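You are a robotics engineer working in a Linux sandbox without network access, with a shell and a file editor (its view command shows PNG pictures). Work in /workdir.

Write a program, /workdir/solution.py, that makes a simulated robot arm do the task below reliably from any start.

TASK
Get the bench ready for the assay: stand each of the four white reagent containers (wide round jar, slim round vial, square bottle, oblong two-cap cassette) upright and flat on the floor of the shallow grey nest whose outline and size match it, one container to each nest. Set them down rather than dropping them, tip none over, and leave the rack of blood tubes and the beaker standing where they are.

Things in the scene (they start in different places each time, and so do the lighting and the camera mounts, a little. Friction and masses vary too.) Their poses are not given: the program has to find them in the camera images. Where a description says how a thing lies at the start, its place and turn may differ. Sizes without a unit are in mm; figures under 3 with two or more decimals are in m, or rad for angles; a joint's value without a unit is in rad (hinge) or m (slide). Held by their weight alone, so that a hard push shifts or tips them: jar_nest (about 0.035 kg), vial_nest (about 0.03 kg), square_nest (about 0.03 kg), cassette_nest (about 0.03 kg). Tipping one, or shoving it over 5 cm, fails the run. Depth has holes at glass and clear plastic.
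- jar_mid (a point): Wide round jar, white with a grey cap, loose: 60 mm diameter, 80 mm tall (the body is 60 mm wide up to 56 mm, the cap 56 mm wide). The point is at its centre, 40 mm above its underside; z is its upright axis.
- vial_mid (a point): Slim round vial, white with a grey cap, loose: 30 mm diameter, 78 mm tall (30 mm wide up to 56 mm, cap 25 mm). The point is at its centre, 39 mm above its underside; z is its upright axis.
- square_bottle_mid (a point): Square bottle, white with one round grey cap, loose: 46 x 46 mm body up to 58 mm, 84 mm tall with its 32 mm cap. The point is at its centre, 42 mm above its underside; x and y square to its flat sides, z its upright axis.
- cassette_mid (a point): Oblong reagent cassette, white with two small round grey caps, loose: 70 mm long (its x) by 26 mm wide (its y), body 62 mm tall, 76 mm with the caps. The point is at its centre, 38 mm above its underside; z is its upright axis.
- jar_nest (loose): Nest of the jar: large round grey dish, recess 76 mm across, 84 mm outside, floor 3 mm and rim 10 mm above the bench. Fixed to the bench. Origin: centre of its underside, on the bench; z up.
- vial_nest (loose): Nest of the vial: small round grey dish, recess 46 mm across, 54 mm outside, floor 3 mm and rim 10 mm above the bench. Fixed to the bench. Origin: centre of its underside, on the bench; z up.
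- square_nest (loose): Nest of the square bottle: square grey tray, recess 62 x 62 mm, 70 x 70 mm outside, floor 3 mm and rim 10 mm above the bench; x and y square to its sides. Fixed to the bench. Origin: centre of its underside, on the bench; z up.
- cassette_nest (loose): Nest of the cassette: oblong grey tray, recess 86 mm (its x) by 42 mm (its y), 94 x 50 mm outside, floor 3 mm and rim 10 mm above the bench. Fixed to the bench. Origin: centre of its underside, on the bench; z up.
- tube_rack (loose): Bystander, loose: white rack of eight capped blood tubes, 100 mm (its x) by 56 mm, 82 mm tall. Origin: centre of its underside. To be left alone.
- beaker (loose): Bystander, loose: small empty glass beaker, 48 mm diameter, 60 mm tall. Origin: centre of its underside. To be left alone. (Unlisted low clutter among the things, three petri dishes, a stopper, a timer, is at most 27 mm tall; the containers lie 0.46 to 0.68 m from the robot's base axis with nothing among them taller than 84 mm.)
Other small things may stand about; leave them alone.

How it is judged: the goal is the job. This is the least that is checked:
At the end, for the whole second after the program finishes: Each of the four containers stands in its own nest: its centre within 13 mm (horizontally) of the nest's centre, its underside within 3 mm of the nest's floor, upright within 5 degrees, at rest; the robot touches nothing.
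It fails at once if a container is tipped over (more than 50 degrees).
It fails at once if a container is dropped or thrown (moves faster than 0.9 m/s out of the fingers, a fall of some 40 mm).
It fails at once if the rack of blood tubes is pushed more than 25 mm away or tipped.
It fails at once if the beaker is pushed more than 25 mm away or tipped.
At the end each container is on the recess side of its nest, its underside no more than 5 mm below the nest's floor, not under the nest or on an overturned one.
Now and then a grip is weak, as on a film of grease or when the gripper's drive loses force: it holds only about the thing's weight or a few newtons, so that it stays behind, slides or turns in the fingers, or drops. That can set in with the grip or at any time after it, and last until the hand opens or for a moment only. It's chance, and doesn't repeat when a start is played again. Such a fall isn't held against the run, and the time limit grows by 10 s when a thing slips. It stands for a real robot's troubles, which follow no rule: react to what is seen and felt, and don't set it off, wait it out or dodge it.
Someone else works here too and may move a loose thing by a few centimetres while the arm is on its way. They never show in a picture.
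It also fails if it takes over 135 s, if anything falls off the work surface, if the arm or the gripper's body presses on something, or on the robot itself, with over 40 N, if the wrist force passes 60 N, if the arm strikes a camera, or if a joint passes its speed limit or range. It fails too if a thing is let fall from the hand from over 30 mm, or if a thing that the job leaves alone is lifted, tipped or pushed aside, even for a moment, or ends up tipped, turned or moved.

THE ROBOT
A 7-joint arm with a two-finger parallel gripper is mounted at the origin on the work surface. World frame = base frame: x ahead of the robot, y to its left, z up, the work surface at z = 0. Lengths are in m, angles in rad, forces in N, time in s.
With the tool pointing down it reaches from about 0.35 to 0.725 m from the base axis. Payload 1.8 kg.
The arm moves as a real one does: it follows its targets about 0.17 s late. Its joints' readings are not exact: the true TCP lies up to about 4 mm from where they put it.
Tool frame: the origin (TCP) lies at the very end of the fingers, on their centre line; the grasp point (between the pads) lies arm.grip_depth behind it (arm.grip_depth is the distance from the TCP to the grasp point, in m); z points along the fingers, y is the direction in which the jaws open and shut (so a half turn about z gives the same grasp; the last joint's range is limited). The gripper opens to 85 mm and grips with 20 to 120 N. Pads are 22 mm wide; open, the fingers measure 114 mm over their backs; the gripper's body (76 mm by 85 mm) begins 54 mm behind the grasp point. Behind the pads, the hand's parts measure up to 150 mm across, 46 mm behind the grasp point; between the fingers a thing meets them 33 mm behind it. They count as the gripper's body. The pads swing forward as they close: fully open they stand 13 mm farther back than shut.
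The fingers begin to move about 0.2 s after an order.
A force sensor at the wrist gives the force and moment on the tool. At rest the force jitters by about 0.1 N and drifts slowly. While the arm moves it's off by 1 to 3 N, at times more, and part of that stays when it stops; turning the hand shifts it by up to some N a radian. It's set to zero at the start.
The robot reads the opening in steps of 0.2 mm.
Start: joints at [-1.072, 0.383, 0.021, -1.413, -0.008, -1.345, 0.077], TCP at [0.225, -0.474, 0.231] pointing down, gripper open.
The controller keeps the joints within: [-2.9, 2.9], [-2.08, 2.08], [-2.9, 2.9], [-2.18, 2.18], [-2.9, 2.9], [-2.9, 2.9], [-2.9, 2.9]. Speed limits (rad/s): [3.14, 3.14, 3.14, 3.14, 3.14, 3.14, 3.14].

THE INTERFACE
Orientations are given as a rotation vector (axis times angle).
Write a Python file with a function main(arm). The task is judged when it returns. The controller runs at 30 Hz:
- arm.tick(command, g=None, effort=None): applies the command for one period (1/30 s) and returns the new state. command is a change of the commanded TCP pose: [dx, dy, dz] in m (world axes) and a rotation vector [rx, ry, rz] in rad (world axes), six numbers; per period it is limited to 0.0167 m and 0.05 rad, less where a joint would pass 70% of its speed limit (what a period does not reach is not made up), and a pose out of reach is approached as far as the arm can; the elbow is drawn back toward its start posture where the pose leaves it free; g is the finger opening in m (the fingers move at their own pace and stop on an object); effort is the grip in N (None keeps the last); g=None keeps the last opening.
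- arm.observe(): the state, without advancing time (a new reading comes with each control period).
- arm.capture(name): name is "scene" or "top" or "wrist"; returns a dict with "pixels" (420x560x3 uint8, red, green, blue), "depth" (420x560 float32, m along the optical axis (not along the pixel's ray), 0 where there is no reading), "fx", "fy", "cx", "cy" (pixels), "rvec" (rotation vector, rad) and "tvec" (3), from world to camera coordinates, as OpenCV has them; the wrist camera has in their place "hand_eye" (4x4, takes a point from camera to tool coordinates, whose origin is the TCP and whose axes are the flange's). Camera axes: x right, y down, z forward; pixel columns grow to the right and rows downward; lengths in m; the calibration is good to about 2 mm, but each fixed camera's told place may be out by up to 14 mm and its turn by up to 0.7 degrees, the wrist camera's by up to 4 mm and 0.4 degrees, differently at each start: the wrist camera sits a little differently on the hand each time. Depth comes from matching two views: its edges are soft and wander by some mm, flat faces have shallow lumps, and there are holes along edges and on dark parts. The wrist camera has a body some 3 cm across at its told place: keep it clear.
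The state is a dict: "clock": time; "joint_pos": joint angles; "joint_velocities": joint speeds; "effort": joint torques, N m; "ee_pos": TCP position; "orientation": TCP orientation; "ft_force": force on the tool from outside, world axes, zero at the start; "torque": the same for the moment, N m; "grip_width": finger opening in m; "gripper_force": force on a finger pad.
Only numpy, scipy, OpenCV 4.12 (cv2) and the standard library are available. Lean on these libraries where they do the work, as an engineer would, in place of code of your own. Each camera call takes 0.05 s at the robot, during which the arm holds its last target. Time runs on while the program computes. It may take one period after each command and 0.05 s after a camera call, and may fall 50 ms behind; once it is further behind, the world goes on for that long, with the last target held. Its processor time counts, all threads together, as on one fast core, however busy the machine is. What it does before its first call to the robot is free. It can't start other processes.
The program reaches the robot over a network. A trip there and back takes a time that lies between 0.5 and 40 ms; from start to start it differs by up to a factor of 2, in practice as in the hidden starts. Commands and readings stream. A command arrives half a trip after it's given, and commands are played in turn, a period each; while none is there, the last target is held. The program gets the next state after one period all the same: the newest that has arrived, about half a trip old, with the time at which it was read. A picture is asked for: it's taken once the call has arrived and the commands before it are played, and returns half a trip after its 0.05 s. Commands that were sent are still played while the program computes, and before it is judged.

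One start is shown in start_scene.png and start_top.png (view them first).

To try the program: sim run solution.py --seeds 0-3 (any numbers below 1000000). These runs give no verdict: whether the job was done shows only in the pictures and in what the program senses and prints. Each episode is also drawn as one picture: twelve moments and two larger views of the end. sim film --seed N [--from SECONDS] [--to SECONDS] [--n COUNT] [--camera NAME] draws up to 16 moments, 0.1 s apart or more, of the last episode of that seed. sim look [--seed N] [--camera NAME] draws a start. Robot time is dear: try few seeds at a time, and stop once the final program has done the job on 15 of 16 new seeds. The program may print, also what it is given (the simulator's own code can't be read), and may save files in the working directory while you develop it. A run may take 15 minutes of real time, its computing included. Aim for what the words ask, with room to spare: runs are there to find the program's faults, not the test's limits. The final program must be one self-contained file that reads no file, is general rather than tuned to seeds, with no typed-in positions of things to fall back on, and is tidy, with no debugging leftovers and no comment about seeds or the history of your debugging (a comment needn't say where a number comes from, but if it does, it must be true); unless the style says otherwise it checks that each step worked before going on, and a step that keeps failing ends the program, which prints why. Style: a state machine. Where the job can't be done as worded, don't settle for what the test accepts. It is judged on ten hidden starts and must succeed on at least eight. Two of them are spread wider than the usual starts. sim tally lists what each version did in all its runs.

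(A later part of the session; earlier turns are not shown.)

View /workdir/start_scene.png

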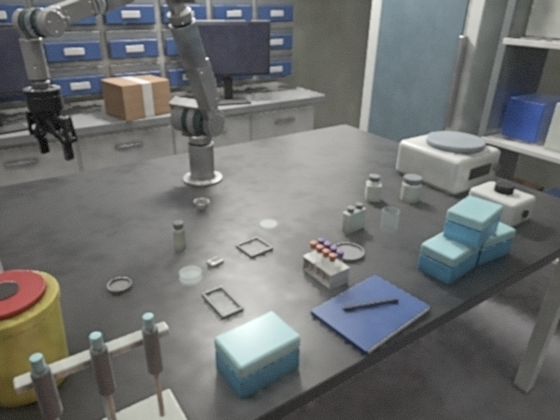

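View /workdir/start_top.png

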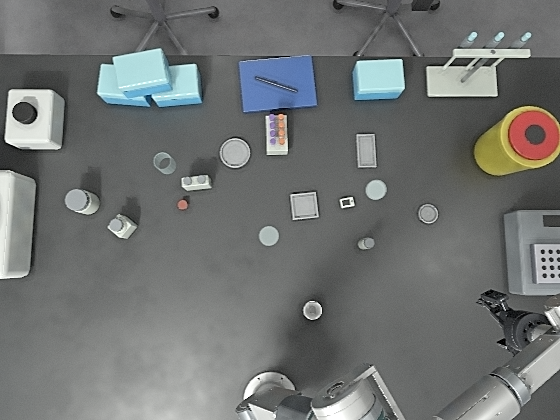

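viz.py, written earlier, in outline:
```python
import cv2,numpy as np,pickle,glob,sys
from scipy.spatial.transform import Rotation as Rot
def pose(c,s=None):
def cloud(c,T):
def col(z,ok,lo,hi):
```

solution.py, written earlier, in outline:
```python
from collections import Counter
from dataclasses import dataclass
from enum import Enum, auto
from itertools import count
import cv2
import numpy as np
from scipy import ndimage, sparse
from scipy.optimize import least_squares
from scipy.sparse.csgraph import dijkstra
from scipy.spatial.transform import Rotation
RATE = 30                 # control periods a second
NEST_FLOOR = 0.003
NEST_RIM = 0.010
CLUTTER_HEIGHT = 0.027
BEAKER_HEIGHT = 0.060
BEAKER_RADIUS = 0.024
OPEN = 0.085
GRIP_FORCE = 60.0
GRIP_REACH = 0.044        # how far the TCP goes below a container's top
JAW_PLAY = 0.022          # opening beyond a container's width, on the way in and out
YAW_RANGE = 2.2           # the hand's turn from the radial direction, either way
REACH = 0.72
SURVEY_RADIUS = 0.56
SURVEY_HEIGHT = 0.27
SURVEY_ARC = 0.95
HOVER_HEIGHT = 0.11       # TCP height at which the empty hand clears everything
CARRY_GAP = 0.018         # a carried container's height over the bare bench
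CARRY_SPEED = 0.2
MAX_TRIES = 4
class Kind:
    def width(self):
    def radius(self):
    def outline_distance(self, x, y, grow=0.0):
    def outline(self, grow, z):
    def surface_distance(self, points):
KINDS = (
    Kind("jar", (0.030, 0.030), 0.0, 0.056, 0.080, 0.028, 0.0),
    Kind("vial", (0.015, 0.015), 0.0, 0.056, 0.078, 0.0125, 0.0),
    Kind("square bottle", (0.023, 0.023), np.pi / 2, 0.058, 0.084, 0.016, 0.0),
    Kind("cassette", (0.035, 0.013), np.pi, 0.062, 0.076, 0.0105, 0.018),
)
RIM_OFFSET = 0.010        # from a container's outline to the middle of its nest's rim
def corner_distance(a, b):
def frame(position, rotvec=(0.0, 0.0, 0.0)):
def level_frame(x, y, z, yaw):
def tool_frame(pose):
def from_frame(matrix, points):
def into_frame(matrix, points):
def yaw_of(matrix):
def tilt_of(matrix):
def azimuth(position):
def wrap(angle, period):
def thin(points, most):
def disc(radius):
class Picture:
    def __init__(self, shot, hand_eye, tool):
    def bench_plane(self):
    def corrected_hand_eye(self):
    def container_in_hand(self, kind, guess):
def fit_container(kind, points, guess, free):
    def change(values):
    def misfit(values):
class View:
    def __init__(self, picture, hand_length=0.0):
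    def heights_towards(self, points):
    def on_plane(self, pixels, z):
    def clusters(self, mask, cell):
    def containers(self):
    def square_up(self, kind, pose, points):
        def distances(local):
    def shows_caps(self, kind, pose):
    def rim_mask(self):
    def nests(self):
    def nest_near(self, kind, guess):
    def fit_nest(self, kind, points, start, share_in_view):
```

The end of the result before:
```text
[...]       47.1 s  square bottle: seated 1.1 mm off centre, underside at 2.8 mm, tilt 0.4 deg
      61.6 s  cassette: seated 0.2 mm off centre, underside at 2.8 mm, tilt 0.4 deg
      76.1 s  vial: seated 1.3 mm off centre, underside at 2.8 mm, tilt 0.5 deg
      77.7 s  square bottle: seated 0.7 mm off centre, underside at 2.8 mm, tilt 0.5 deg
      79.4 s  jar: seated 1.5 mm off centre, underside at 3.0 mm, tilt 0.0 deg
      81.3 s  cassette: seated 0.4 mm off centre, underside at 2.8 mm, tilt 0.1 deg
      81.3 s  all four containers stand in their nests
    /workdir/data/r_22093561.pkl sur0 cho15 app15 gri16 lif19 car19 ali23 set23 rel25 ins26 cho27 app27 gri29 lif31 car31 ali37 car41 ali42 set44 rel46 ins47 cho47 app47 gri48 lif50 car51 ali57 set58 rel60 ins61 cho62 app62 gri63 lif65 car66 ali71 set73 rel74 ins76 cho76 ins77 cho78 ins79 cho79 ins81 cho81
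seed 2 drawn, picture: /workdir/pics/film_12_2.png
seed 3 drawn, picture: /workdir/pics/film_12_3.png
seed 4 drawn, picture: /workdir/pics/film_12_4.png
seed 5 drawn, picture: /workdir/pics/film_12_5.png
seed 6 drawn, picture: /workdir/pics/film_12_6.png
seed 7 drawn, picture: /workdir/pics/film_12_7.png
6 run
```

```bash
cd /workdir; cat > ld.py <<'E'
from solution import *
from viz import col
import pickle,glob,sys
np.set_printoptions(suppress=True,linewidth=180,precision=1)
def load(n):
    f='data/r_%s.pkl'%n;d=pickle.load(open(f,'rb'));d['pics']=[]
    for g in sorted(glob.glob(f+'.*')):
        for s,c,e in pickle.load(open(g,'rb')):
            c['depth']=c['depth'].astype('f4')/2e4;c['pixels']=cv2.imdecode(c['pixels'],1);d['pics'].append((s,c,e))
    return d
def pic(d,s,c): return Picture(c,d['he'],frame(s['ee_pos'],s['orientation']))
def sheet(d,t0,t1,out='m.png',n=12):
    o=[]
    for s,c,e in d['pics']:
        if t0<=s['clock']<=t1:
            im=c['pixels'].copy();cv2.putText(im,'%.1f %s'%(s['clock'],e),(5,20),0,.7,(0,255,255),2);o.append(im)
    o=o[:n]
    while len(o)%3:o.append(o[0]*0)
    cv2.imwrite(out,np.vstack([np.hstack(o[i:i+3]) for i in range(0,len(o),3)]))
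def trace(d,t0,t1,k=2):
    for s,c,g in d['log'][::k]:
        if t0<=s['clock']<=t1: print('%.2f'%s['clock'],s['ee_pos']*1e3,'r%.0f'%(np.hypot(*s['ee_pos'][:2])*1e3),'w%.1f gf%.1f'%(s['grip_width']*1e3,s['gripper_force']),s['ft_force'],np.degrees(s['joint_pos']).round(),(np.array(c[:3])*1e3))
K={k.name:k for k in KINDS}
E
python3 -c "
from ld import *
d=load(22080782);trace(d,17,22,3);sheet(d,15,27.5)
d=load(22093561);trace(d,35,43,4)
"
```

View /workdir/m.png

```text
17.00 [374.8 272.7  89. ] r464 w51.9 gf0.0 [-0.   0.  -0.2] [  49.   25.  -11. -103.    6.  -53.   -2.] [ 0.   0.  -3.3]
17.10 [374.9 272.6  80.3] r463 w51.9 gf0.0 [ 0.1  0.6 -0. ] [  49.   26.  -11. -103.    6.  -52.   -2.] [ 0.   0.  -3.3]
17.20 [374.9 272.5  70.7] r463 w51.9 gf0.0 [ 0.2  0.3 -0.6] [  48.   26.  -10. -104.    6.  -50.   -2.] [ 0.   0.  -3.3]
17.30 [374.9 272.5  60.9] r463 w51.9 gf0.0 [ 0.2 -0.2 -1.1] [  48.   27.  -10. -104.    6.  -49.   -2.] [ 0.  0. -3.]
17.40 [374.9 272.4  51.3] r463 w51.9 gf0.0 [ 0.  -0.1 -1.2] [  48.   28.   -9. -105.    6.  -47.   -2.] [ 0.  0. -2.]
17.50 [374.8 272.4  43.3] r463 w51.9 gf0.0 [-0.2 -0.1 -1.1] [  47.   29.   -9. -106.    6.  -46.   -2.] [ 0.  0. -1.]
17.60 [374.7 272.4  38. ] r463 w51.9 gf0.0 [-0.2  0.4 -0.7] [  47.   29.   -9. -106.    6.  -46.   -2.] [0. 0. 0.]
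17.70 [374.6 272.7  35.3] r463 w51.9 gf0.0 [ 0.3  0.3 -0.4] [  47.   29.   -9. -106.    6.  -45.   -2.] [0. 0. 0.]
17.80 [374.8 272.6  34.4] r463 w51.9 gf0.0 [-0.   0.2 -0.3] [  47.   29.   -8. -106.    6.  -45.   -2.] [0. 0. 0.]
17.90 [374.8 272.6  34.1] r463 w51.9 gf0.0 [-0.2  0.1 -0.5] [  47.   29.   -8. -106.    6.  -45.   -2.] [0. 0. 0.]
18.00 [374.7 272.5  33.7] r463 w51.9 gf0.0 [ 0.1  0.1 -0.4] [  47.   29.   -8. -106.    5.  -45.   -2.] [0. 0. 0.]
18.10 [374.7 272.4  33.4] r463 w38.7 gf0.0 [-0.3  0.1 -0.5] [  46.   29.   -8. -106.    5.  -45.   -2.] [0. 0. 0.]
18.20 [375.5 272.5  33.6] r464 w28.1 gf59.0 [ 0.  -0.2  3.7] [  46.   29.   -8. -106.    5.  -45.   -2.] [0. 0. 0.]
18.30 [375.4 272.5  33.6] r464 w28.1 gf59.3 [ 0.1 -0.   5.1] [  46.   29.   -8. -106.    5.  -45.   -2.] [0. 0. 0.]
18.45 [375.3 272.6  33.2] r464 w29.2 gf18.7 [ 0.3 -0.   0.8] [  46.   29.   -7. -106.    5.  -45.   -1.] [0.  0.  0.8]
18.55 [374.9 272.9  33.2] r464 w29.6 gf5.9 [ 0.3  0.4 -1.4] [  46.   29.   -7. -106.    5.  -45.   -1.] [0.  0.  1.6]
18.65 [374.2 272.3  35.9] r463 w29.6 gf5.3 [-0.1  0.5 -1.1] [  46.   29.   -7. -106.    5.  -45.   -1.] [0.  0.  1.8]
18.75 [372.9 271.   40.2] r461 w29.6 gf4.5 [-0.5  0.2 -1.6] [  46.   28.   -7. -106.    5.  -46.   -1.] [0.  0.  1.3]
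18.85 [372.8 270.9  45.4] r461 w29.6 gf3.8 [-0.5 -0.  -0.7] [  46.   28.   -7. -106.    4.  -47.   -1.] [0.  0.  0.5]
18.95 [373.6 271.5  49.2] r462 w29.2 gf5.6 [ 0.1  0.3 -0.7] [  46.   27.   -7. -106.    4.  -47.   -1.] [0. 0. 0.]
19.05 [374.1 271.9  50.9] r462 w29.2 gf5.7 [-0.1  0.1 -1. ] [  46.   27.   -7. -106.    4.  -47.   -1.] [0. 0. 0.]
19.20 [374.4 272.2  51.7] r463 w29.2 gf5.7 [-0.  -0.  -1.2] [  46.   27.   -7. -106.    4.  -47.   -1.] [0. 0. 0.]
19.30 [374.5 272.3  51.8] r463 w29.2 gf5.7 [-0.1  0.1 -1. ] [  45.   27.   -6. -106.    4.  -47.   -1.] [0. 0. 0.]
19.46 [374.8 272.5  52. ] r463 w29.1 gf5.7 [-0.2  0.  -1.1] [  45.   27.   -6. -106.    4.  -47.   -0.] [0. 0. 0.]
19.56 [374.9 272.6  52.1] r464 w29.1 gf5.7 [-0.   0.1 -1. ] [  45.   27.   -6. -106.    4.  -47.   -0.] [0. 0. 0.]
19.66 [375.  272.7  52.2] r464 w29.1 gf5.7 [-0.2 -0.  -1. ] [  45.   27.   -6. -106.    4.  -47.   -0.] [ 0.   0.  -0.2]
19.76 [375.1 272.8  52.2] r464 w29.1 gf5.7 [-0.  -0.1 -0.6] [  45.   27.   -6. -106.    4.  -47.   -0.] [ 0.   0.  -0.5]
19.86 [375.5 273.   52.2] r464 w29.1 gf5.8 [ 0.1 -0.   0.1] [  45.   27.   -6. -106.    4.  -47.   -0.] [ 0.   0.  -0.8]
19.96 [376.7 274.   52. ] r466 w29.1 gf6.2 [-0.4  0.2  0.5] [  45.   27.   -6. -106.    4.  -47.   -0.] [ 0.  0. -1.]
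20.06 [376.6 273.9  49.9] r466 w29.1 gf8.0 [-0.4  0.1  0.3] [  45.   27.   -6. -106.    3.  -47.   -0.] [ 0.  0. -1.]
20.16 [376.1 273.4  46.3] r465 w29.4 gf6.0 [-0.1 -0.1 -0.2] [  45.   28.   -6. -106.    3.  -46.   -0.] [ 0.  0. -1.]
20.26 [375.7 273.   42.7] r464 w29.4 gf5.7 [ 0.1 -0.1 -0. ] [  45.   28.   -5. -106.    3.  -46.   -0.] [ 0.   0.  -0.7]
20.36 [375.3 272.8  39.6] r464 w29.6 gf5.7 [-0.2  0.3  0. ] [  45.   28.   -5. -106.    3.  -45.   -0.] [ 0.   0.  -0.4]
20.46 [375.1 272.6  37.5] r464 w29.6 gf5.7 [ 0.2 -0.1 -0.1] [  45.   28.   -5. -107.    3.  -45.   -0.] [ 0.   0.  -0.1]
20.56 [375.  272.5  36.3] r464 w29.6 gf5.7 [0.2 0.1 0.1] [  44.   28.   -5. -107.    3.  -45.   -0.] [ 0.   0.  -0.1]
20.66 [375.  272.5  35.6] r464 w29.6 gf5.7 [ 0.1 -0.1  0.1] [  44.   28.   -5. -107.    3.  -45.   -0.] [ 0.   0.  -0.2]
20.76 [374.9 272.5  35.1] r464 w29.6 gf5.7 [-0.1 -0.2  0.1] [  44.   28.   -5. -107.    3.  -45.   -0.] [ 0.   0.  -0.4]
20.86 [374.9 272.5  34.2] r463 w29.6 gf5.7 [ 0.1 -0.1  0.1] [  44.   29.   -5. -107.    3.  -45.    0.] [ 0.   0.  -0.4]
20.96 [374.9 272.5  33.2] r463 w29.6 gf5.7 [0.1 0.1 0.3] [  44.   29.   -5. -107.    3.  -45.    0.] [ 0.   0.  -0.4]
21.06 [374.9 272.4  32. ] r463 w29.6 gf5.7 [-0.1  0.1  0. ] [  44.   29.   -5. -107.    3.  -44.    0.] [ 0.   0.  -0.4]
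21.16 [374.9 272.5  30.9] r463 w29.6 gf5.7 [0.2 0.1 0.2] [  44.   29.   -5. -107.    3.  -44.    0.] [ 0.   0.  -0.4]
21.26 [374.9 272.4  29.7] r463 w29.6 gf5.7 [-0.   0.2  0.2] [  44.   29.   -5. -107.    3.  -44.    0.] [ 0.   0.  -0.4]
21.36 [374.9 272.4  28.6] r463 w29.6 gf5.7 [-0.1  0.2  0.1] [  44.   29.   -5. -107.    3.  -44.    0.] [ 0.   0.  -0.2]
21.46 [374.9 272.4  27.6] r463 w29.6 gf5.7 [0.1 0.1 0.3] [  44.   29.   -5. -107.    3.  -44.    0.] [ 0.   0.  -0.1]
21.56 [374.9 272.4  27. ] r463 w29.6 gf5.7 [-0.   0.1  0.2] [  44.   29.   -4. -107.    3.  -44.    0.] [0. 0. 0.]
21.66 [374.9 272.4  26.7] r463 w29.6 gf5.7 [-0.1 -0.1  0.2] [  44.   29.   -4. -107.    3.  -44.    0.] [0. 0. 0.]
21.81 [374.9 272.4  26.5] r463 w29.6 gf5.7 [ 0.1 -0.   0.3] [  44.   29.   -4. -107.    3.  -44.    0.] [0. 0. 0.]
21.91 [374.9 272.4  26.5] r463 w29.6 gf5.7 [0.2 0.1 0.2] [  44.   29.   -4. -107.    3.  -44.    0.] [0. 0. 0.]
35.06 [777.  128.1  86.9] r787 w44.6 gf66.6 [ 0.8 -1.3  0.1] [   1.   72.   83.  -17.  -79. -107.  -43.] [-6.5 -0.  -1.4]
35.24 [767.2 133.1  87.8] r779 w44.6 gf66.7 [ 1.3 -2.  -0.8] [  -6.   71.   87.  -32.  -78. -106.  -34.] [-6.1 -0.6 -2.5]
35.38 [752.2 129.4  83.1] r763 w44.6 gf66.7 [ 0.8 -0.7 -1.9] [ -12.   70.   87.  -44.  -73. -103.  -28.] [-5.9 -0.9 -2.9]
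35.51 [729.9 128.4  74.2] r741 w44.6 gf66.7 [-1.2  0.2 -2. ] [-16.  67.  84. -55. -68. -99. -23.] [-6.  -1.1 -2.6]
35.69 [699.5 121.3  61.3] r710 w44.6 gf66.7 [-0.6 -0.5 -2.4] [-20.  64.  81. -66. -63. -94. -20.] [-6.  -1.1 -2.5]
35.83 [679.5 119.9  53.2] r690 w44.6 gf66.6 [-1.1  1.1 -2.8] [-23.  62.  78. -72. -59. -89. -18.] [-6.3 -1.3 -1.7]
35.96 [656.  115.4  46.5] r666 w44.6 gf66.6 [-0.6  0.5 -2.2] [-25.  59.  76. -79. -56. -85. -17.] [-6.4 -1.3 -1.1]
36.14 [624.  108.1  39.7] r633 w44.6 gf66.6 [-0.7 -0.5 -1.4] [-27.  55.  73. -86. -52. -79. -16.] [-6.4 -1.4 -0.8]
36.27 [606.8 104.1  38.4] r616 w44.6 gf67.1 [ 0.2 -0.1  3.8] [-28.  52.  71. -91. -50. -75. -16.] [-6.5 -1.4 -0.4]
36.41 [583.9 100.1  38.3] r592 w44.6 gf67.7 [1.6 1.  6.6] [-29.  48.  69. -96. -48. -71. -16.] [-5.8 -1.3 -0.2]
36.60 [557.3  93.2  38.4] r565 w44.6 gf68.0 [1.  0.7 9.3] [ -30.   43.   67. -102.  -45.  -66.  -17.] [-3.2 -0.7 -0.1]
36.73 [545.1  89.6  38.4] r552 w44.6 gf68.3 [ 1.6  0.5 11.4] [ -30.   41.   66. -104.  -43.  -63.  -18.] [-0.6 -0.1 -0. ]
36.87 [538.4  86.9  38.5] r545 w44.6 gf68.3 [ 1.4  0.6 11.7] [ -30.   39.   63. -105.  -41.  -62.  -19.] [0. 0. 0.]
37.00 [536.6  86.3  38.5] r543 w44.6 gf68.5 [ 2.6  1.2 13.1] [ -28.   38.   61. -106.  -40.  -60.  -21.] [0. 0. 0.]
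37.13 [536.   86.2  38.5] r543 w44.6 gf68.6 [ 3.3  0.3 14. ] [ -27.   37.   59. -105.  -39.  -59.  -22.] [0. 0. 0.]
37.27 [534.6  85.9  38.4] r541 w44.6 gf68.8 [ 2.   0.5 15.3] [ -25.   36.   56. -105.  -37.  -58.  -23.] [0. 0. 0.]
37.40 [534.5  85.9  38.4] r541 w44.6 gf68.7 [ 2.4  0.6 14.6] [ -24.   36.   54. -105.  -35.  -57.  -25.] [0. 0. 0.]
37.53 [534.5  85.9  38.4] r541 w44.6 gf68.7 [ 2.7  0.7 14. ] [ -22.   35.   51. -104.  -34.  -57.  -26.] [0. 0. 0.]
37.67 [534.5  86.   38.4] r541 w44.6 gf68.7 [ 2.9  0.7 13.6] [ -21.   35.   49. -104.  -33.  -56.  -27.] [0. 0. 0.]
37.80 [533.8  85.8  38.4] r541 w44.6 gf68.6 [ 2.   0.5 14.8] [ -19.   34.   47. -104.  -31.  -56.  -29.] [0. 0. 0.]
37.93 [533.5  85.7  38.4] r540 w44.6 gf68.7 [ 2.   0.4 14.1] [ -18.   34.   45. -103.  -30.  -55.  -30.] [0. 0. 0.]
38.07 [533.5  85.7  38.4] r540 w44.6 gf68.7 [ 2.3  0.6 13.7] [ -16.   34.   43. -103.  -29.  -55.  -31.] [0. 0. 0.]
38.20 [533.2  85.8  38.4] r540 w44.6 gf68.3 [ 0.2 -1.2 10.7] [ -15.   33.   41. -102.  -27.  -54.  -32.] [ 7.4 13.6  4. ]
38.33 [538.1 106.6  41.4] r549 w44.6 gf66.9 [-1.8 -1.2 -3.1] [-12.  35.  40. -98. -25. -58. -33.] [0. 0. 0.]
38.47 [553.4 146.9  50.8] r573 w44.6 gf66.9 [-0.5  3.8 -0.4] [ -8.  36.  39. -94. -24. -60. -33.] [0. 0. 0.]
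38.60 [558.1 148.9  52.3] r578 w44.6 gf66.9 [ 0.7 -1.1 -1.7] [ -6.  37.  37. -92. -24. -60. -34.] [0. 0. 0.]
38.73 [558.2 147.6  52.1] r577 w44.6 gf66.9 [ 0.1 -1.3 -2. ] [ -5.  37.  36. -92. -23. -60. -35.] [0. 0. 0.]
38.87 [557.  151.6  51.3] r577 w44.6 gf66.9 [-0.9  0.2 -1.6] [ -4.  37.  34. -91. -21. -60. -35.] [0. 0. 0.]
39.00 [556.3 154.3  50.5] r577 w44.6 gf66.9 [-0.8  0.1 -1.8] [ -3.  37.  33. -91. -20. -60. -36.] [0. 0. 0.]
39.13 [555.9 156.   50.6] r577 w44.6 gf66.9 [-0.6  0.9 -1.7] [ -2.  37.  31. -91. -19. -60. -37.] [0. 0. 0.]
39.27 [557.  154.3  51.6] r578 w44.6 gf66.9 [-0.6 -0.1 -1.8] [ -1.  36.  30. -90. -19. -60. -38.] [0. 0. 0.]
39.40 [557.3 153.4  52.1] r578 w44.6 gf66.9 [-0.6 -0.1 -1.7] [ -0.  36.  28. -90. -18. -59. -39.] [0. 0. 0.]
39.53 [557.4 153.4  52.3] r578 w44.6 gf66.9 [-0.6  0.  -1.9] [  1.  36.  27. -90. -17. -59. -39.] [0. 0. 0.]
39.67 [557.3 153.7  52.4] r578 w44.6 gf66.9 [-0.8  0.  -1.8] [  2.  36.  26. -89. -16. -59. -40.] [10.7 -4.6  4.7]
39.80 [562.1 151.5  55.1] r582 w44.6 gf66.9 [-0.7 -0.8 -1.4] [  3.  36.  24. -89. -16. -59. -40.] [0. 0. 0.]
39.93 [567.6 149.9  57. ] r587 w44.6 gf66.9 [-0.6 -0.4 -1.4] [  3.  36.  23. -88. -16. -59. -41.] [0. 0. 0.]
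40.07 [568.1 148.5  57.4] r587 w44.6 gf66.9 [-0.3 -0.3 -1.5] [  4.  36.  22. -88. -15. -59. -42.] [0. 0. 0.]
40.20 [568.3 148.4  57.7] r587 w44.6 gf66.9 [-0.5  0.1 -1.8] [  5.  36.  21. -88. -14. -59. -42.] [0. 0. 0.]
40.33 [568.2 149.   58. ] r587 w44.6 gf66.9 [-0.6 -0.2 -1.9] [  5.  36.  20. -88. -14. -59. -43.] [0. 0. 0.]
40.47 [568.3 149.2  58.4] r588 w44.6 gf66.9 [-0.7 -0.1 -1.9] [  6.  36.  19. -87. -13. -58. -43.] [0. 0. 0.]
40.60 [568.4 149.3  58.8] r588 w44.6 gf66.9 [-0.7 -0.  -2.1] [  6.  36.  18. -87. -13. -58. -44.] [0. 0. 0.]
40.73 [568.4 149.3  58.7] r588 w44.6 gf66.9 [-0.7 -0.  -1.9] [  7.  36.  18. -87. -12. -58. -44.] [0. 0. 0.]
40.87 [568.2 149.3  58. ] r587 w44.6 gf66.9 [-0.5 -0.  -2.1] [  7.  36.  17. -87. -12. -58. -44.] [0. 0. 0.]
41.05 [568.  149.3  57.5] r587 w44.6 gf66.9 [-0.5 -0.1 -2. ] [  8.  36.  16. -87. -11. -58. -45.] [0.  0.  1.3]
41.18 [568.2 149.5  58.6] r588 w44.6 gf66.9 [-0.5  0.  -1.8] [  8.  36.  15. -86. -11. -58. -45.] [0.  0.  3.9]
41.32 [566.7 149.1  67. ] r586 w44.6 gf66.9 [-0.8 -0.2 -2.1] [  9.  36.  15. -86. -10. -60. -46.] [-3.  4.  4.]
41.50 [563.5 155.1  90.8] r584 w44.6 gf66.9 [-0.7  0.6 -1.7] [ 10.  34.  13. -85.  -9. -62. -42.] [-2.7  3.7  4.5]
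41.63 [554.8 168.8 104.3] r580 w44.6 gf67.0 [-1.   0.1 -2.8] [ 13.  33.  12. -84.  -7. -63. -37.] [-2.2  4.9  3.5]
41.77 [545.7 184.5 119.2] r576 w44.6 gf67.0 [ 0.4 -0.8 -2. ] [ 15.  32.  11. -84.  -6. -65. -29.] [0.4 4.5 0.1]
41.95 [539.8 215.2 128.6] r581 w44.6 gf67.0 [-1.4  1.3 -1.3] [ 19.  32.   9. -82.  -5. -67. -20.] [0.7 1.8 0. ]
42.08 [542.6 222.4 129.9] r586 w44.6 gf67.0 [-0.4 -0.1 -1.3] [ 20.  32.   9. -81.  -5. -67. -17.] [0. 0. 0.]
42.22 [543.  224.2 129. ] r587 w44.6 gf67.0 [-0.7  0.5 -2. ] [ 21.  33.   8. -80.  -4. -67. -16.] [0. 0. 0.]
42.35 [544.5 220.9 128.4] r588 w44.6 gf66.9 [-0.5 -0.1 -1.8] [ 21.  33.   8. -80.  -4. -67. -16.] [0. 0. 0.]
42.48 [545.2 218.7 127.8] r587 w44.6 gf66.9 [-0.5  0.  -2. ] [ 21.  33.   7. -80.  -4. -67. -16.] [0. 0. 0.]
42.62 [545.7 217.4 127.6] r587 w44.6 gf66.9 [-0.2  0.3 -2. ] [ 21.  33.   7. -80.  -4. -67. -16.] [0. 0. 0.]
42.80 [544.8 219.2 127.4] r587 w44.6 gf66.9 [-0.5  0.5 -1.8] [ 21.  33.   7. -80.  -4. -67. -16.] [-0.  0. -1.]
42.93 [544.3 220.3 126. ] r587 w44.6 gf66.9 [-0.7  0.  -1.9] [ 22.  33.   6. -80.  -4. -67. -16.] [-0.   0.  -2.3]
```

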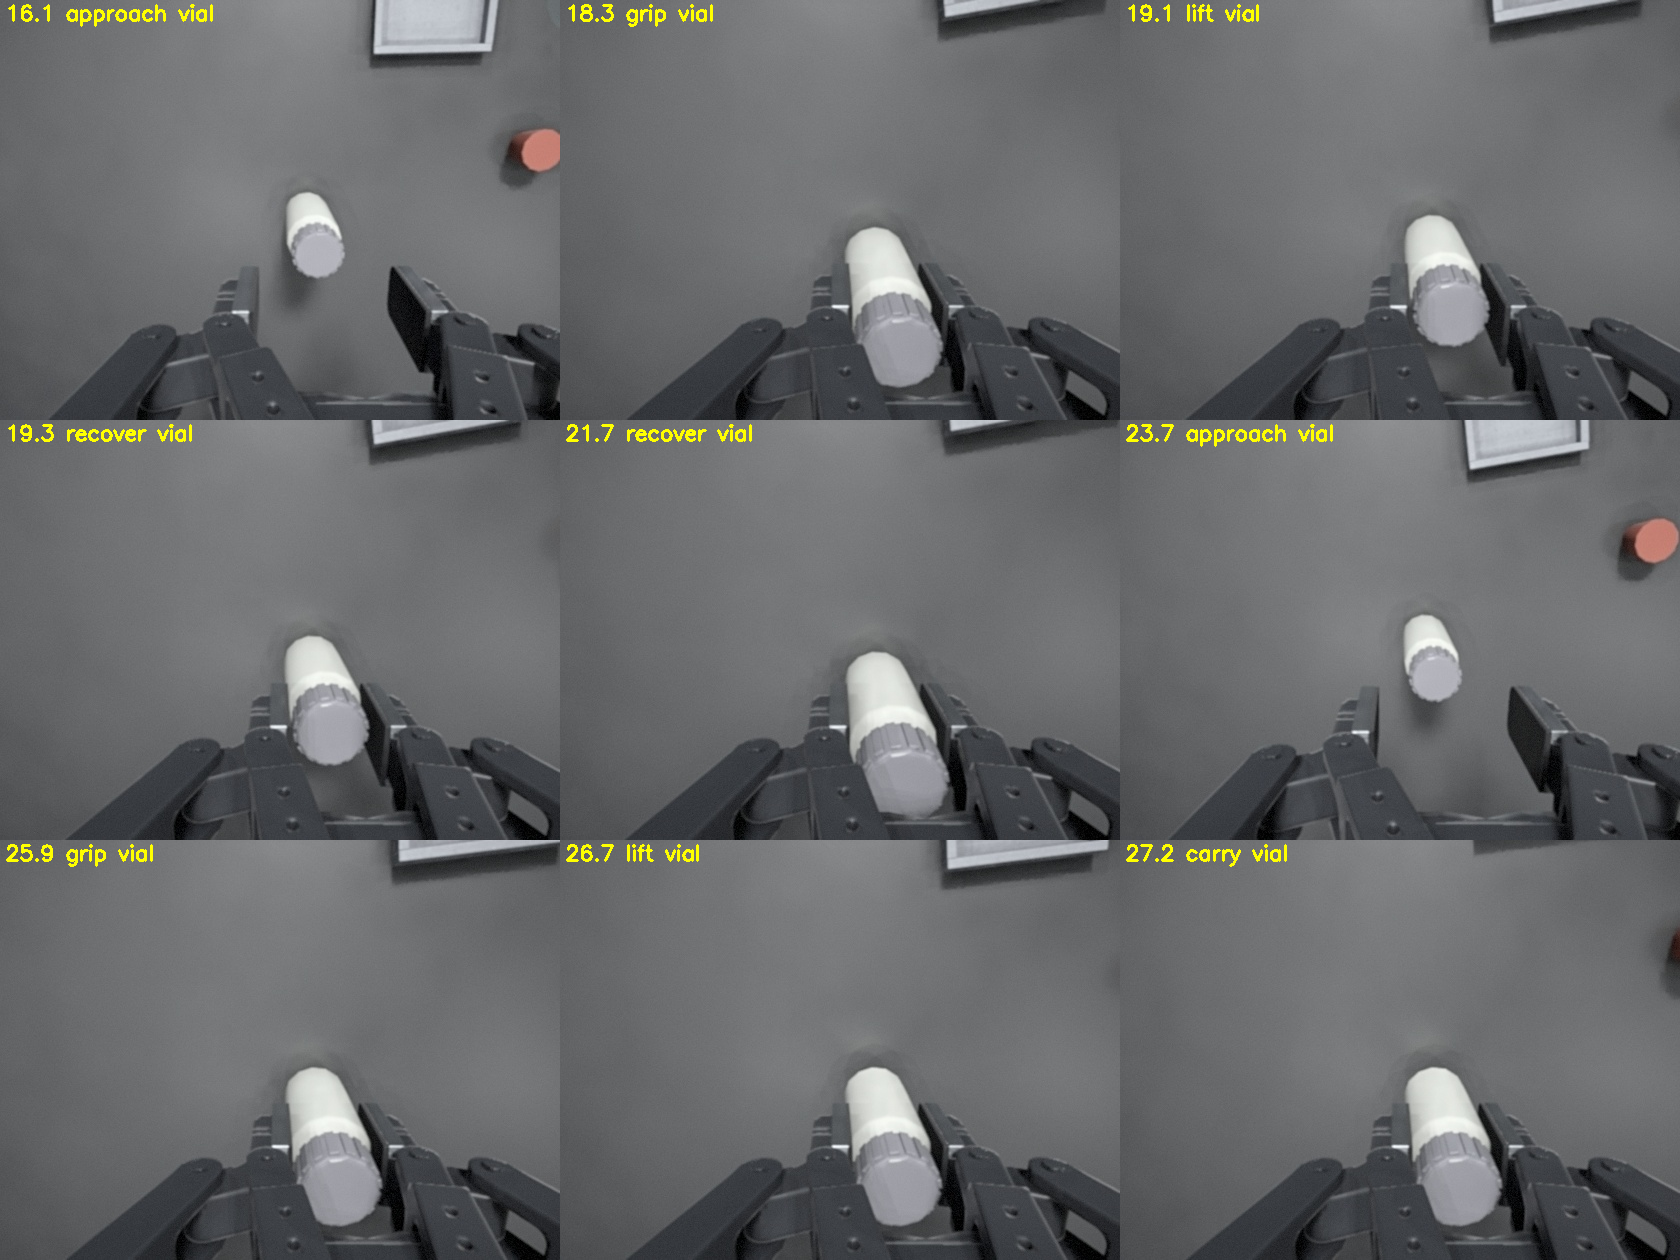

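```bash
cd /workdir; cat >> ld.py <<'E'
def replay(d,t):
    b=Bench()
    for s,c,e in d['pics'][1:]:
        if s['clock']>t:break
        if e.split()[0] in('survey','approach','inspect','search'): b.take_in(View(pic(d,s,c)))
    return b
def draw(b,kind,tracks,out='m.png'):
    H=b.heights(kind);im=cv2.resize(col(H,H>-1,0,.1),None,fx=4,fy=4,interpolation=0)
    for t,c in tracks: cv2.polylines(im,[((t[:,:2]-b.CORNER)/b.CELL*4)[:,::-1].astype('i4')],False,c,2)
    im=im[::-1,::-1][:700]
    if out: cv2.imwrite(out,im)
    return im
E
python3 -c "
from ld import *
d=load(22093561);trace(d,30.5,35.2,4)
b=replay(d,31);k=K['square bottle']
r=b.route(k,.04,b.containers[k][:3,3],b.nests[k][:3,3]);print(r[::8]*1e3)
draw(b,k,[(r,(255,255,255)),(np.array([s['ee_pos'] for s,_,_ in d['log'] if 31<s['clock']<43]),(255,0,255))])
"
```

View /workdir/m.png

```text
30.60 [ 649.9 -184.6   38.4] r676 w44.6 gf66.6 [-0.3  0.5  2.2] [-13.  50.   1. -64.  -1. -66. -60.] [0. 0. 0.]
30.78 [ 650.  -184.5   38.3] r676 w44.6 gf67.6 [-0.7  0.3  6.2] [-13.  50.   1. -64.  -1. -66. -60.] [0.  0.  0.2]
30.92 [ 650.  -184.5   38.3] r676 w44.6 gf67.4 [-0.6  0.1  3.5] [-13.  50.   2. -64.  -1. -66. -60.] [0.  0.  1.2]
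31.05 [ 648.9 -183.4   38.8] r674 w44.6 gf66.8 [-0.3  0.3 -2.4] [-14.  50.   2. -64.  -1. -67. -60.] [0.  0.  1.7]
31.18 [ 647.4 -182.4   43.8] r673 w44.6 gf66.8 [-0.6 -0.1 -1.9] [-14.  50.   2. -64.  -2. -67. -59.] [0. 0. 1.]
31.32 [ 648.1 -182.5   50.3] r673 w44.6 gf66.8 [-0.6  0.3 -1.6] [-14.  49.   2. -63.  -2. -68. -59.] [0. 0. 0.]
31.45 [ 649.4 -182.9   53.8] r675 w44.6 gf66.8 [-0.6  0.4 -1.8] [-14.  49.   2. -63.  -2. -68. -59.] [0. 0. 0.]
31.63 [ 649.5 -183.7   55.1] r675 w44.6 gf66.8 [-0.7 -0.1 -2. ] [-14.  49.   3. -63.  -2. -68. -59.] [0. 0. 2.]
31.77 [ 649.5 -183.6   59.4] r675 w44.6 gf66.8 [-0.7 -0.1 -2.3] [-14.  49.   3. -63.  -2. -69. -59.] [0.  0.  4.6]
31.90 [ 649.7 -183.9   72.9] r675 w44.6 gf66.8 [-0.5  0.5 -3.2] [-14.  48.   3. -62.  -2. -70. -59.] [0.  0.  6.6]
32.08 [ 650.9 -184.9  100.6] r677 w44.6 gf66.8 [-0.9  0.3 -0.4] [-14.  47.   3. -60.  -3. -74. -59.] [ 5.   3.3 -2.8]
32.22 [ 660.  -184.2  107.4] r685 w44.6 gf66.7 [-1.4 -1.8 -0.1] [-14.  47.   4. -57.  -4. -75. -58.] [ 3.9  2.9 -4.6]
32.35 [ 675.6 -168.9   94.7] r696 w44.6 gf66.7 [-1.2  0.2 -1.4] [-13.  50.   5. -55.  -4. -75. -58.] [ 3.8  3.1 -4.5]
32.53 [ 695.5 -150.6   73.5] r712 w44.6 gf66.7 [-1.1  1.7 -2.6] [-12.  53.   6. -52.  -5. -75. -57.] [ 4.5  4.6 -1.6]
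32.67 [ 707.8 -139.7   63.7] r721 w44.6 gf66.7 [-0.9 -0.1 -2. ] [-11.  55.   6. -49.  -5. -76. -56.] [2.9 4.3 4.1]
32.80 [ 722.1 -126.1   69.3] r733 w44.6 gf66.7 [-0.2 -0.9 -2.6] [-10.  57.   7. -45.  -6. -79. -55.] [1.8 4.3 4.7]
32.98 [735.7 -98.6  88.7] r742 w44.6 gf66.7 [-0.1  1.4 -2.1] [ -8.  57.   8. -41.  -7. -82. -54.] [0.6 4.6 4.7]
33.12 [739.  -85.9 103.3] r744 w44.6 gf66.7 [-0.9 -0.7 -0.6] [ -6.  57.   9. -38.  -8. -85. -54.] [0.2 4.9 4.5]
33.25 [739.7 -71.6 116. ] r743 w44.6 gf66.7 [-0.8 -1.  -2.5] [ -5.  57.   9. -36.  -8. -87. -53.] [1.  6.5 0.5]
33.43 [743.5 -36.1 129.2] r744 w44.6 gf66.7 [ 0.3  0.4 -2.9] [ -3.  57.  10. -34.  -8. -89. -52.] [0.9 6.6 0.3]
33.57 [747.2 -14.2 135.5] r747 w44.6 gf66.7 [-0.2 -0.1 -1.1] [ -1.  57.  10. -33.  -9. -90. -51.] [-0.   6.6  0. ]
33.70 [747.9   8.2 134.3] r748 w44.6 gf66.7 [-0.8  0.8 -2. ] [  1.  58.  11. -32.  -9. -91. -50.] [0.5 6.6 0. ]
33.89 [749.1  43.8 133.1] r750 w44.6 gf66.6 [-2.3  0.9 -2.3] [  3.  59.  11. -31.  -9. -91. -48.] [ 1.9  6.4 -0.4]
34.02 [752.6  64.7 132.2] r755 w44.6 gf66.6 [-1.4  0.4 -1.9] [  5.  60.  12. -27. -10. -93. -47.] [ 2.3  4.4 -4.4]
34.16 [760.6  85.4 122. ] r765 w44.6 gf66.6 [-1.6  0.1 -1.2] [  7.  63.  13. -23. -11. -95. -47.] [ 2.8  3.8 -4.7]
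34.34 [773.3 108.  100.9] r781 w44.6 gf66.6 [-0.5  0.5 -2.6] [  9.  69.  15. -14. -14. -98. -47.] [ 3.4  3.8 -4.3]
34.48 [777.  114.   91.4] r785 w44.6 gf66.6 [-0.6 -0.1 -2. ] [   9.   71.   25.  -10.  -24. -101.  -47.] [4.2 4.5 2.5]
34.61 [778.6 116.3  85.8] r787 w44.6 gf66.6 [-0.5  0.9 -1.3] [   7.   71.   40.  -10.  -38. -102.  -47.] [4.2 5.1 1. ]
34.79 [780.  113.7  81.7] r788 w44.6 gf66.6 [-0.8 -0.2 -1.3] [   4.   71.   59.  -11.  -56. -104.  -45.] [3.1 4.4 3.9]
34.92 [779.9 113.3  81.6] r788 w44.6 gf66.7 [-0.3  0.  -2.3] [   3.   72.   73.  -13.  -70. -106.  -45.] [-0.6  4.5  4.7]
35.06 [777.  128.1  86.9] r787 w44.6 gf66.6 [ 0.8 -1.3  0.1] [   1.   72.   83.  -17.  -79. -107.  -43.] [-6.5 -0.  -1.4]
[[ 650.9 -184.2   71.7]
 [ 696.  -151.3   30.9]
 [ 730.6 -111.6   35. ]
 [ 740.7  -71.6   76.8]
 [ 744.8  -31.6   94.1]
 [ 748.8    8.4   95.1]
 [ 750.4   48.4   95.1]
 [ 764.3   88.4   80.9]
 [ 796.5  128.4   39.8]
 [ 830.2  168.3   58. ]
 [ 811.8  195.3   81.1]]
```

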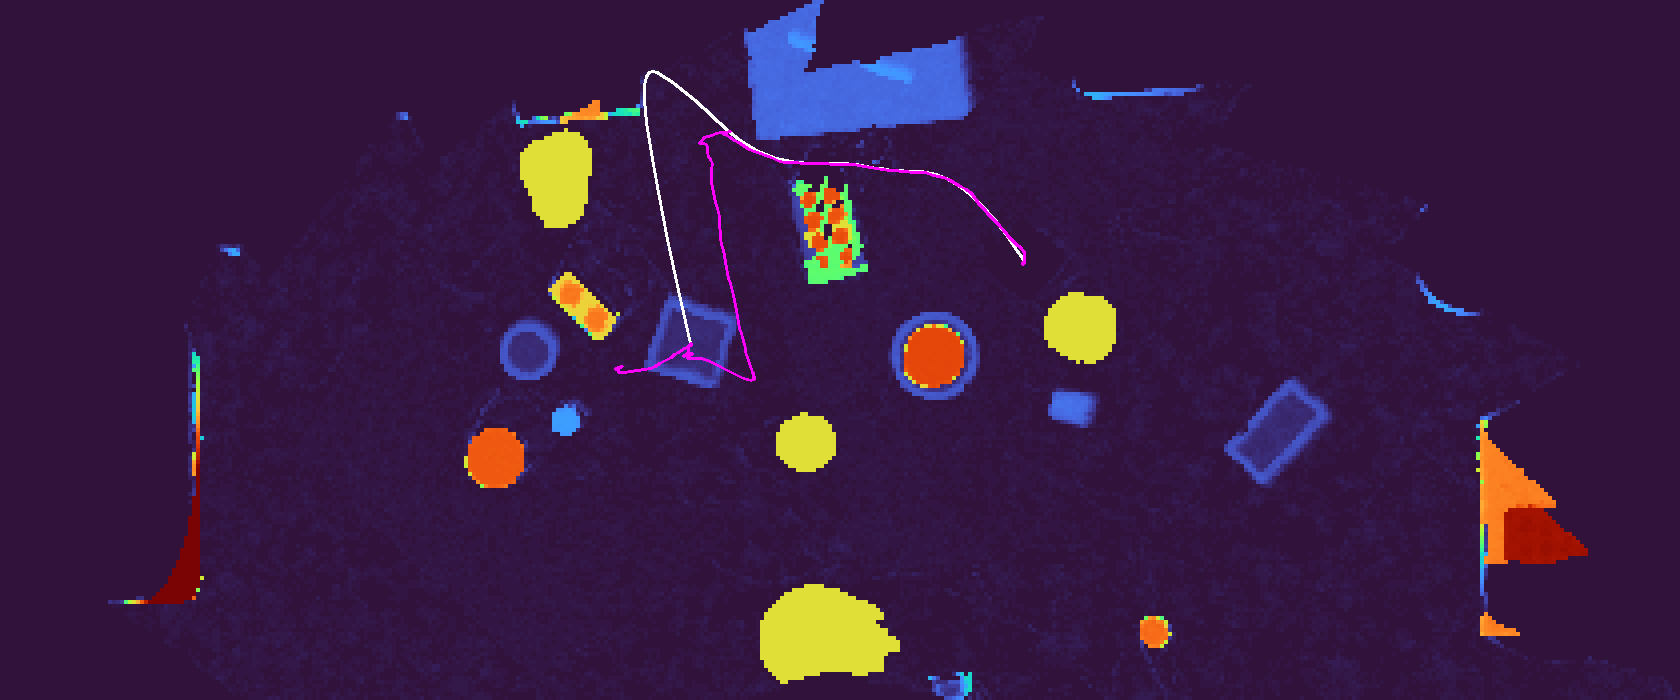

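```bash
cd /workdir; python3 -c "
from ld import *
for f in sorted(glob.glob('data/r_*.pkl')):
    d=load(f[7:-4]);b=replay(d,15);print(f,np.array(b.beaker_sightings).ravel()*1e3)
d=load(22093561);o=[]
for s,c,e in d['pics'][5:11]:
    v=View(pic(d,s,c));im=c['pixels'].copy();im[v.picture.depth==0]=(0,0,255);im[v.hand]//=2;o.append(im)
cv2.imwrite('m.png',np.vstack([np.hstack(o[:3]),np.hstack(o[3:])]))
"
```

View /workdir/m.png

```text
data/r_22075334.pkl [558.6 310.3]
data/r_22077449.pkl [563.1 301. ]
data/r_22078805.pkl [601.4 299.3]
data/r_22080782.pkl [591.5 256.7 590.6 253.3]
data/r_22088828.pkl [617.4 288.7 619.  286.6]
data/r_22093561.pkl []
```

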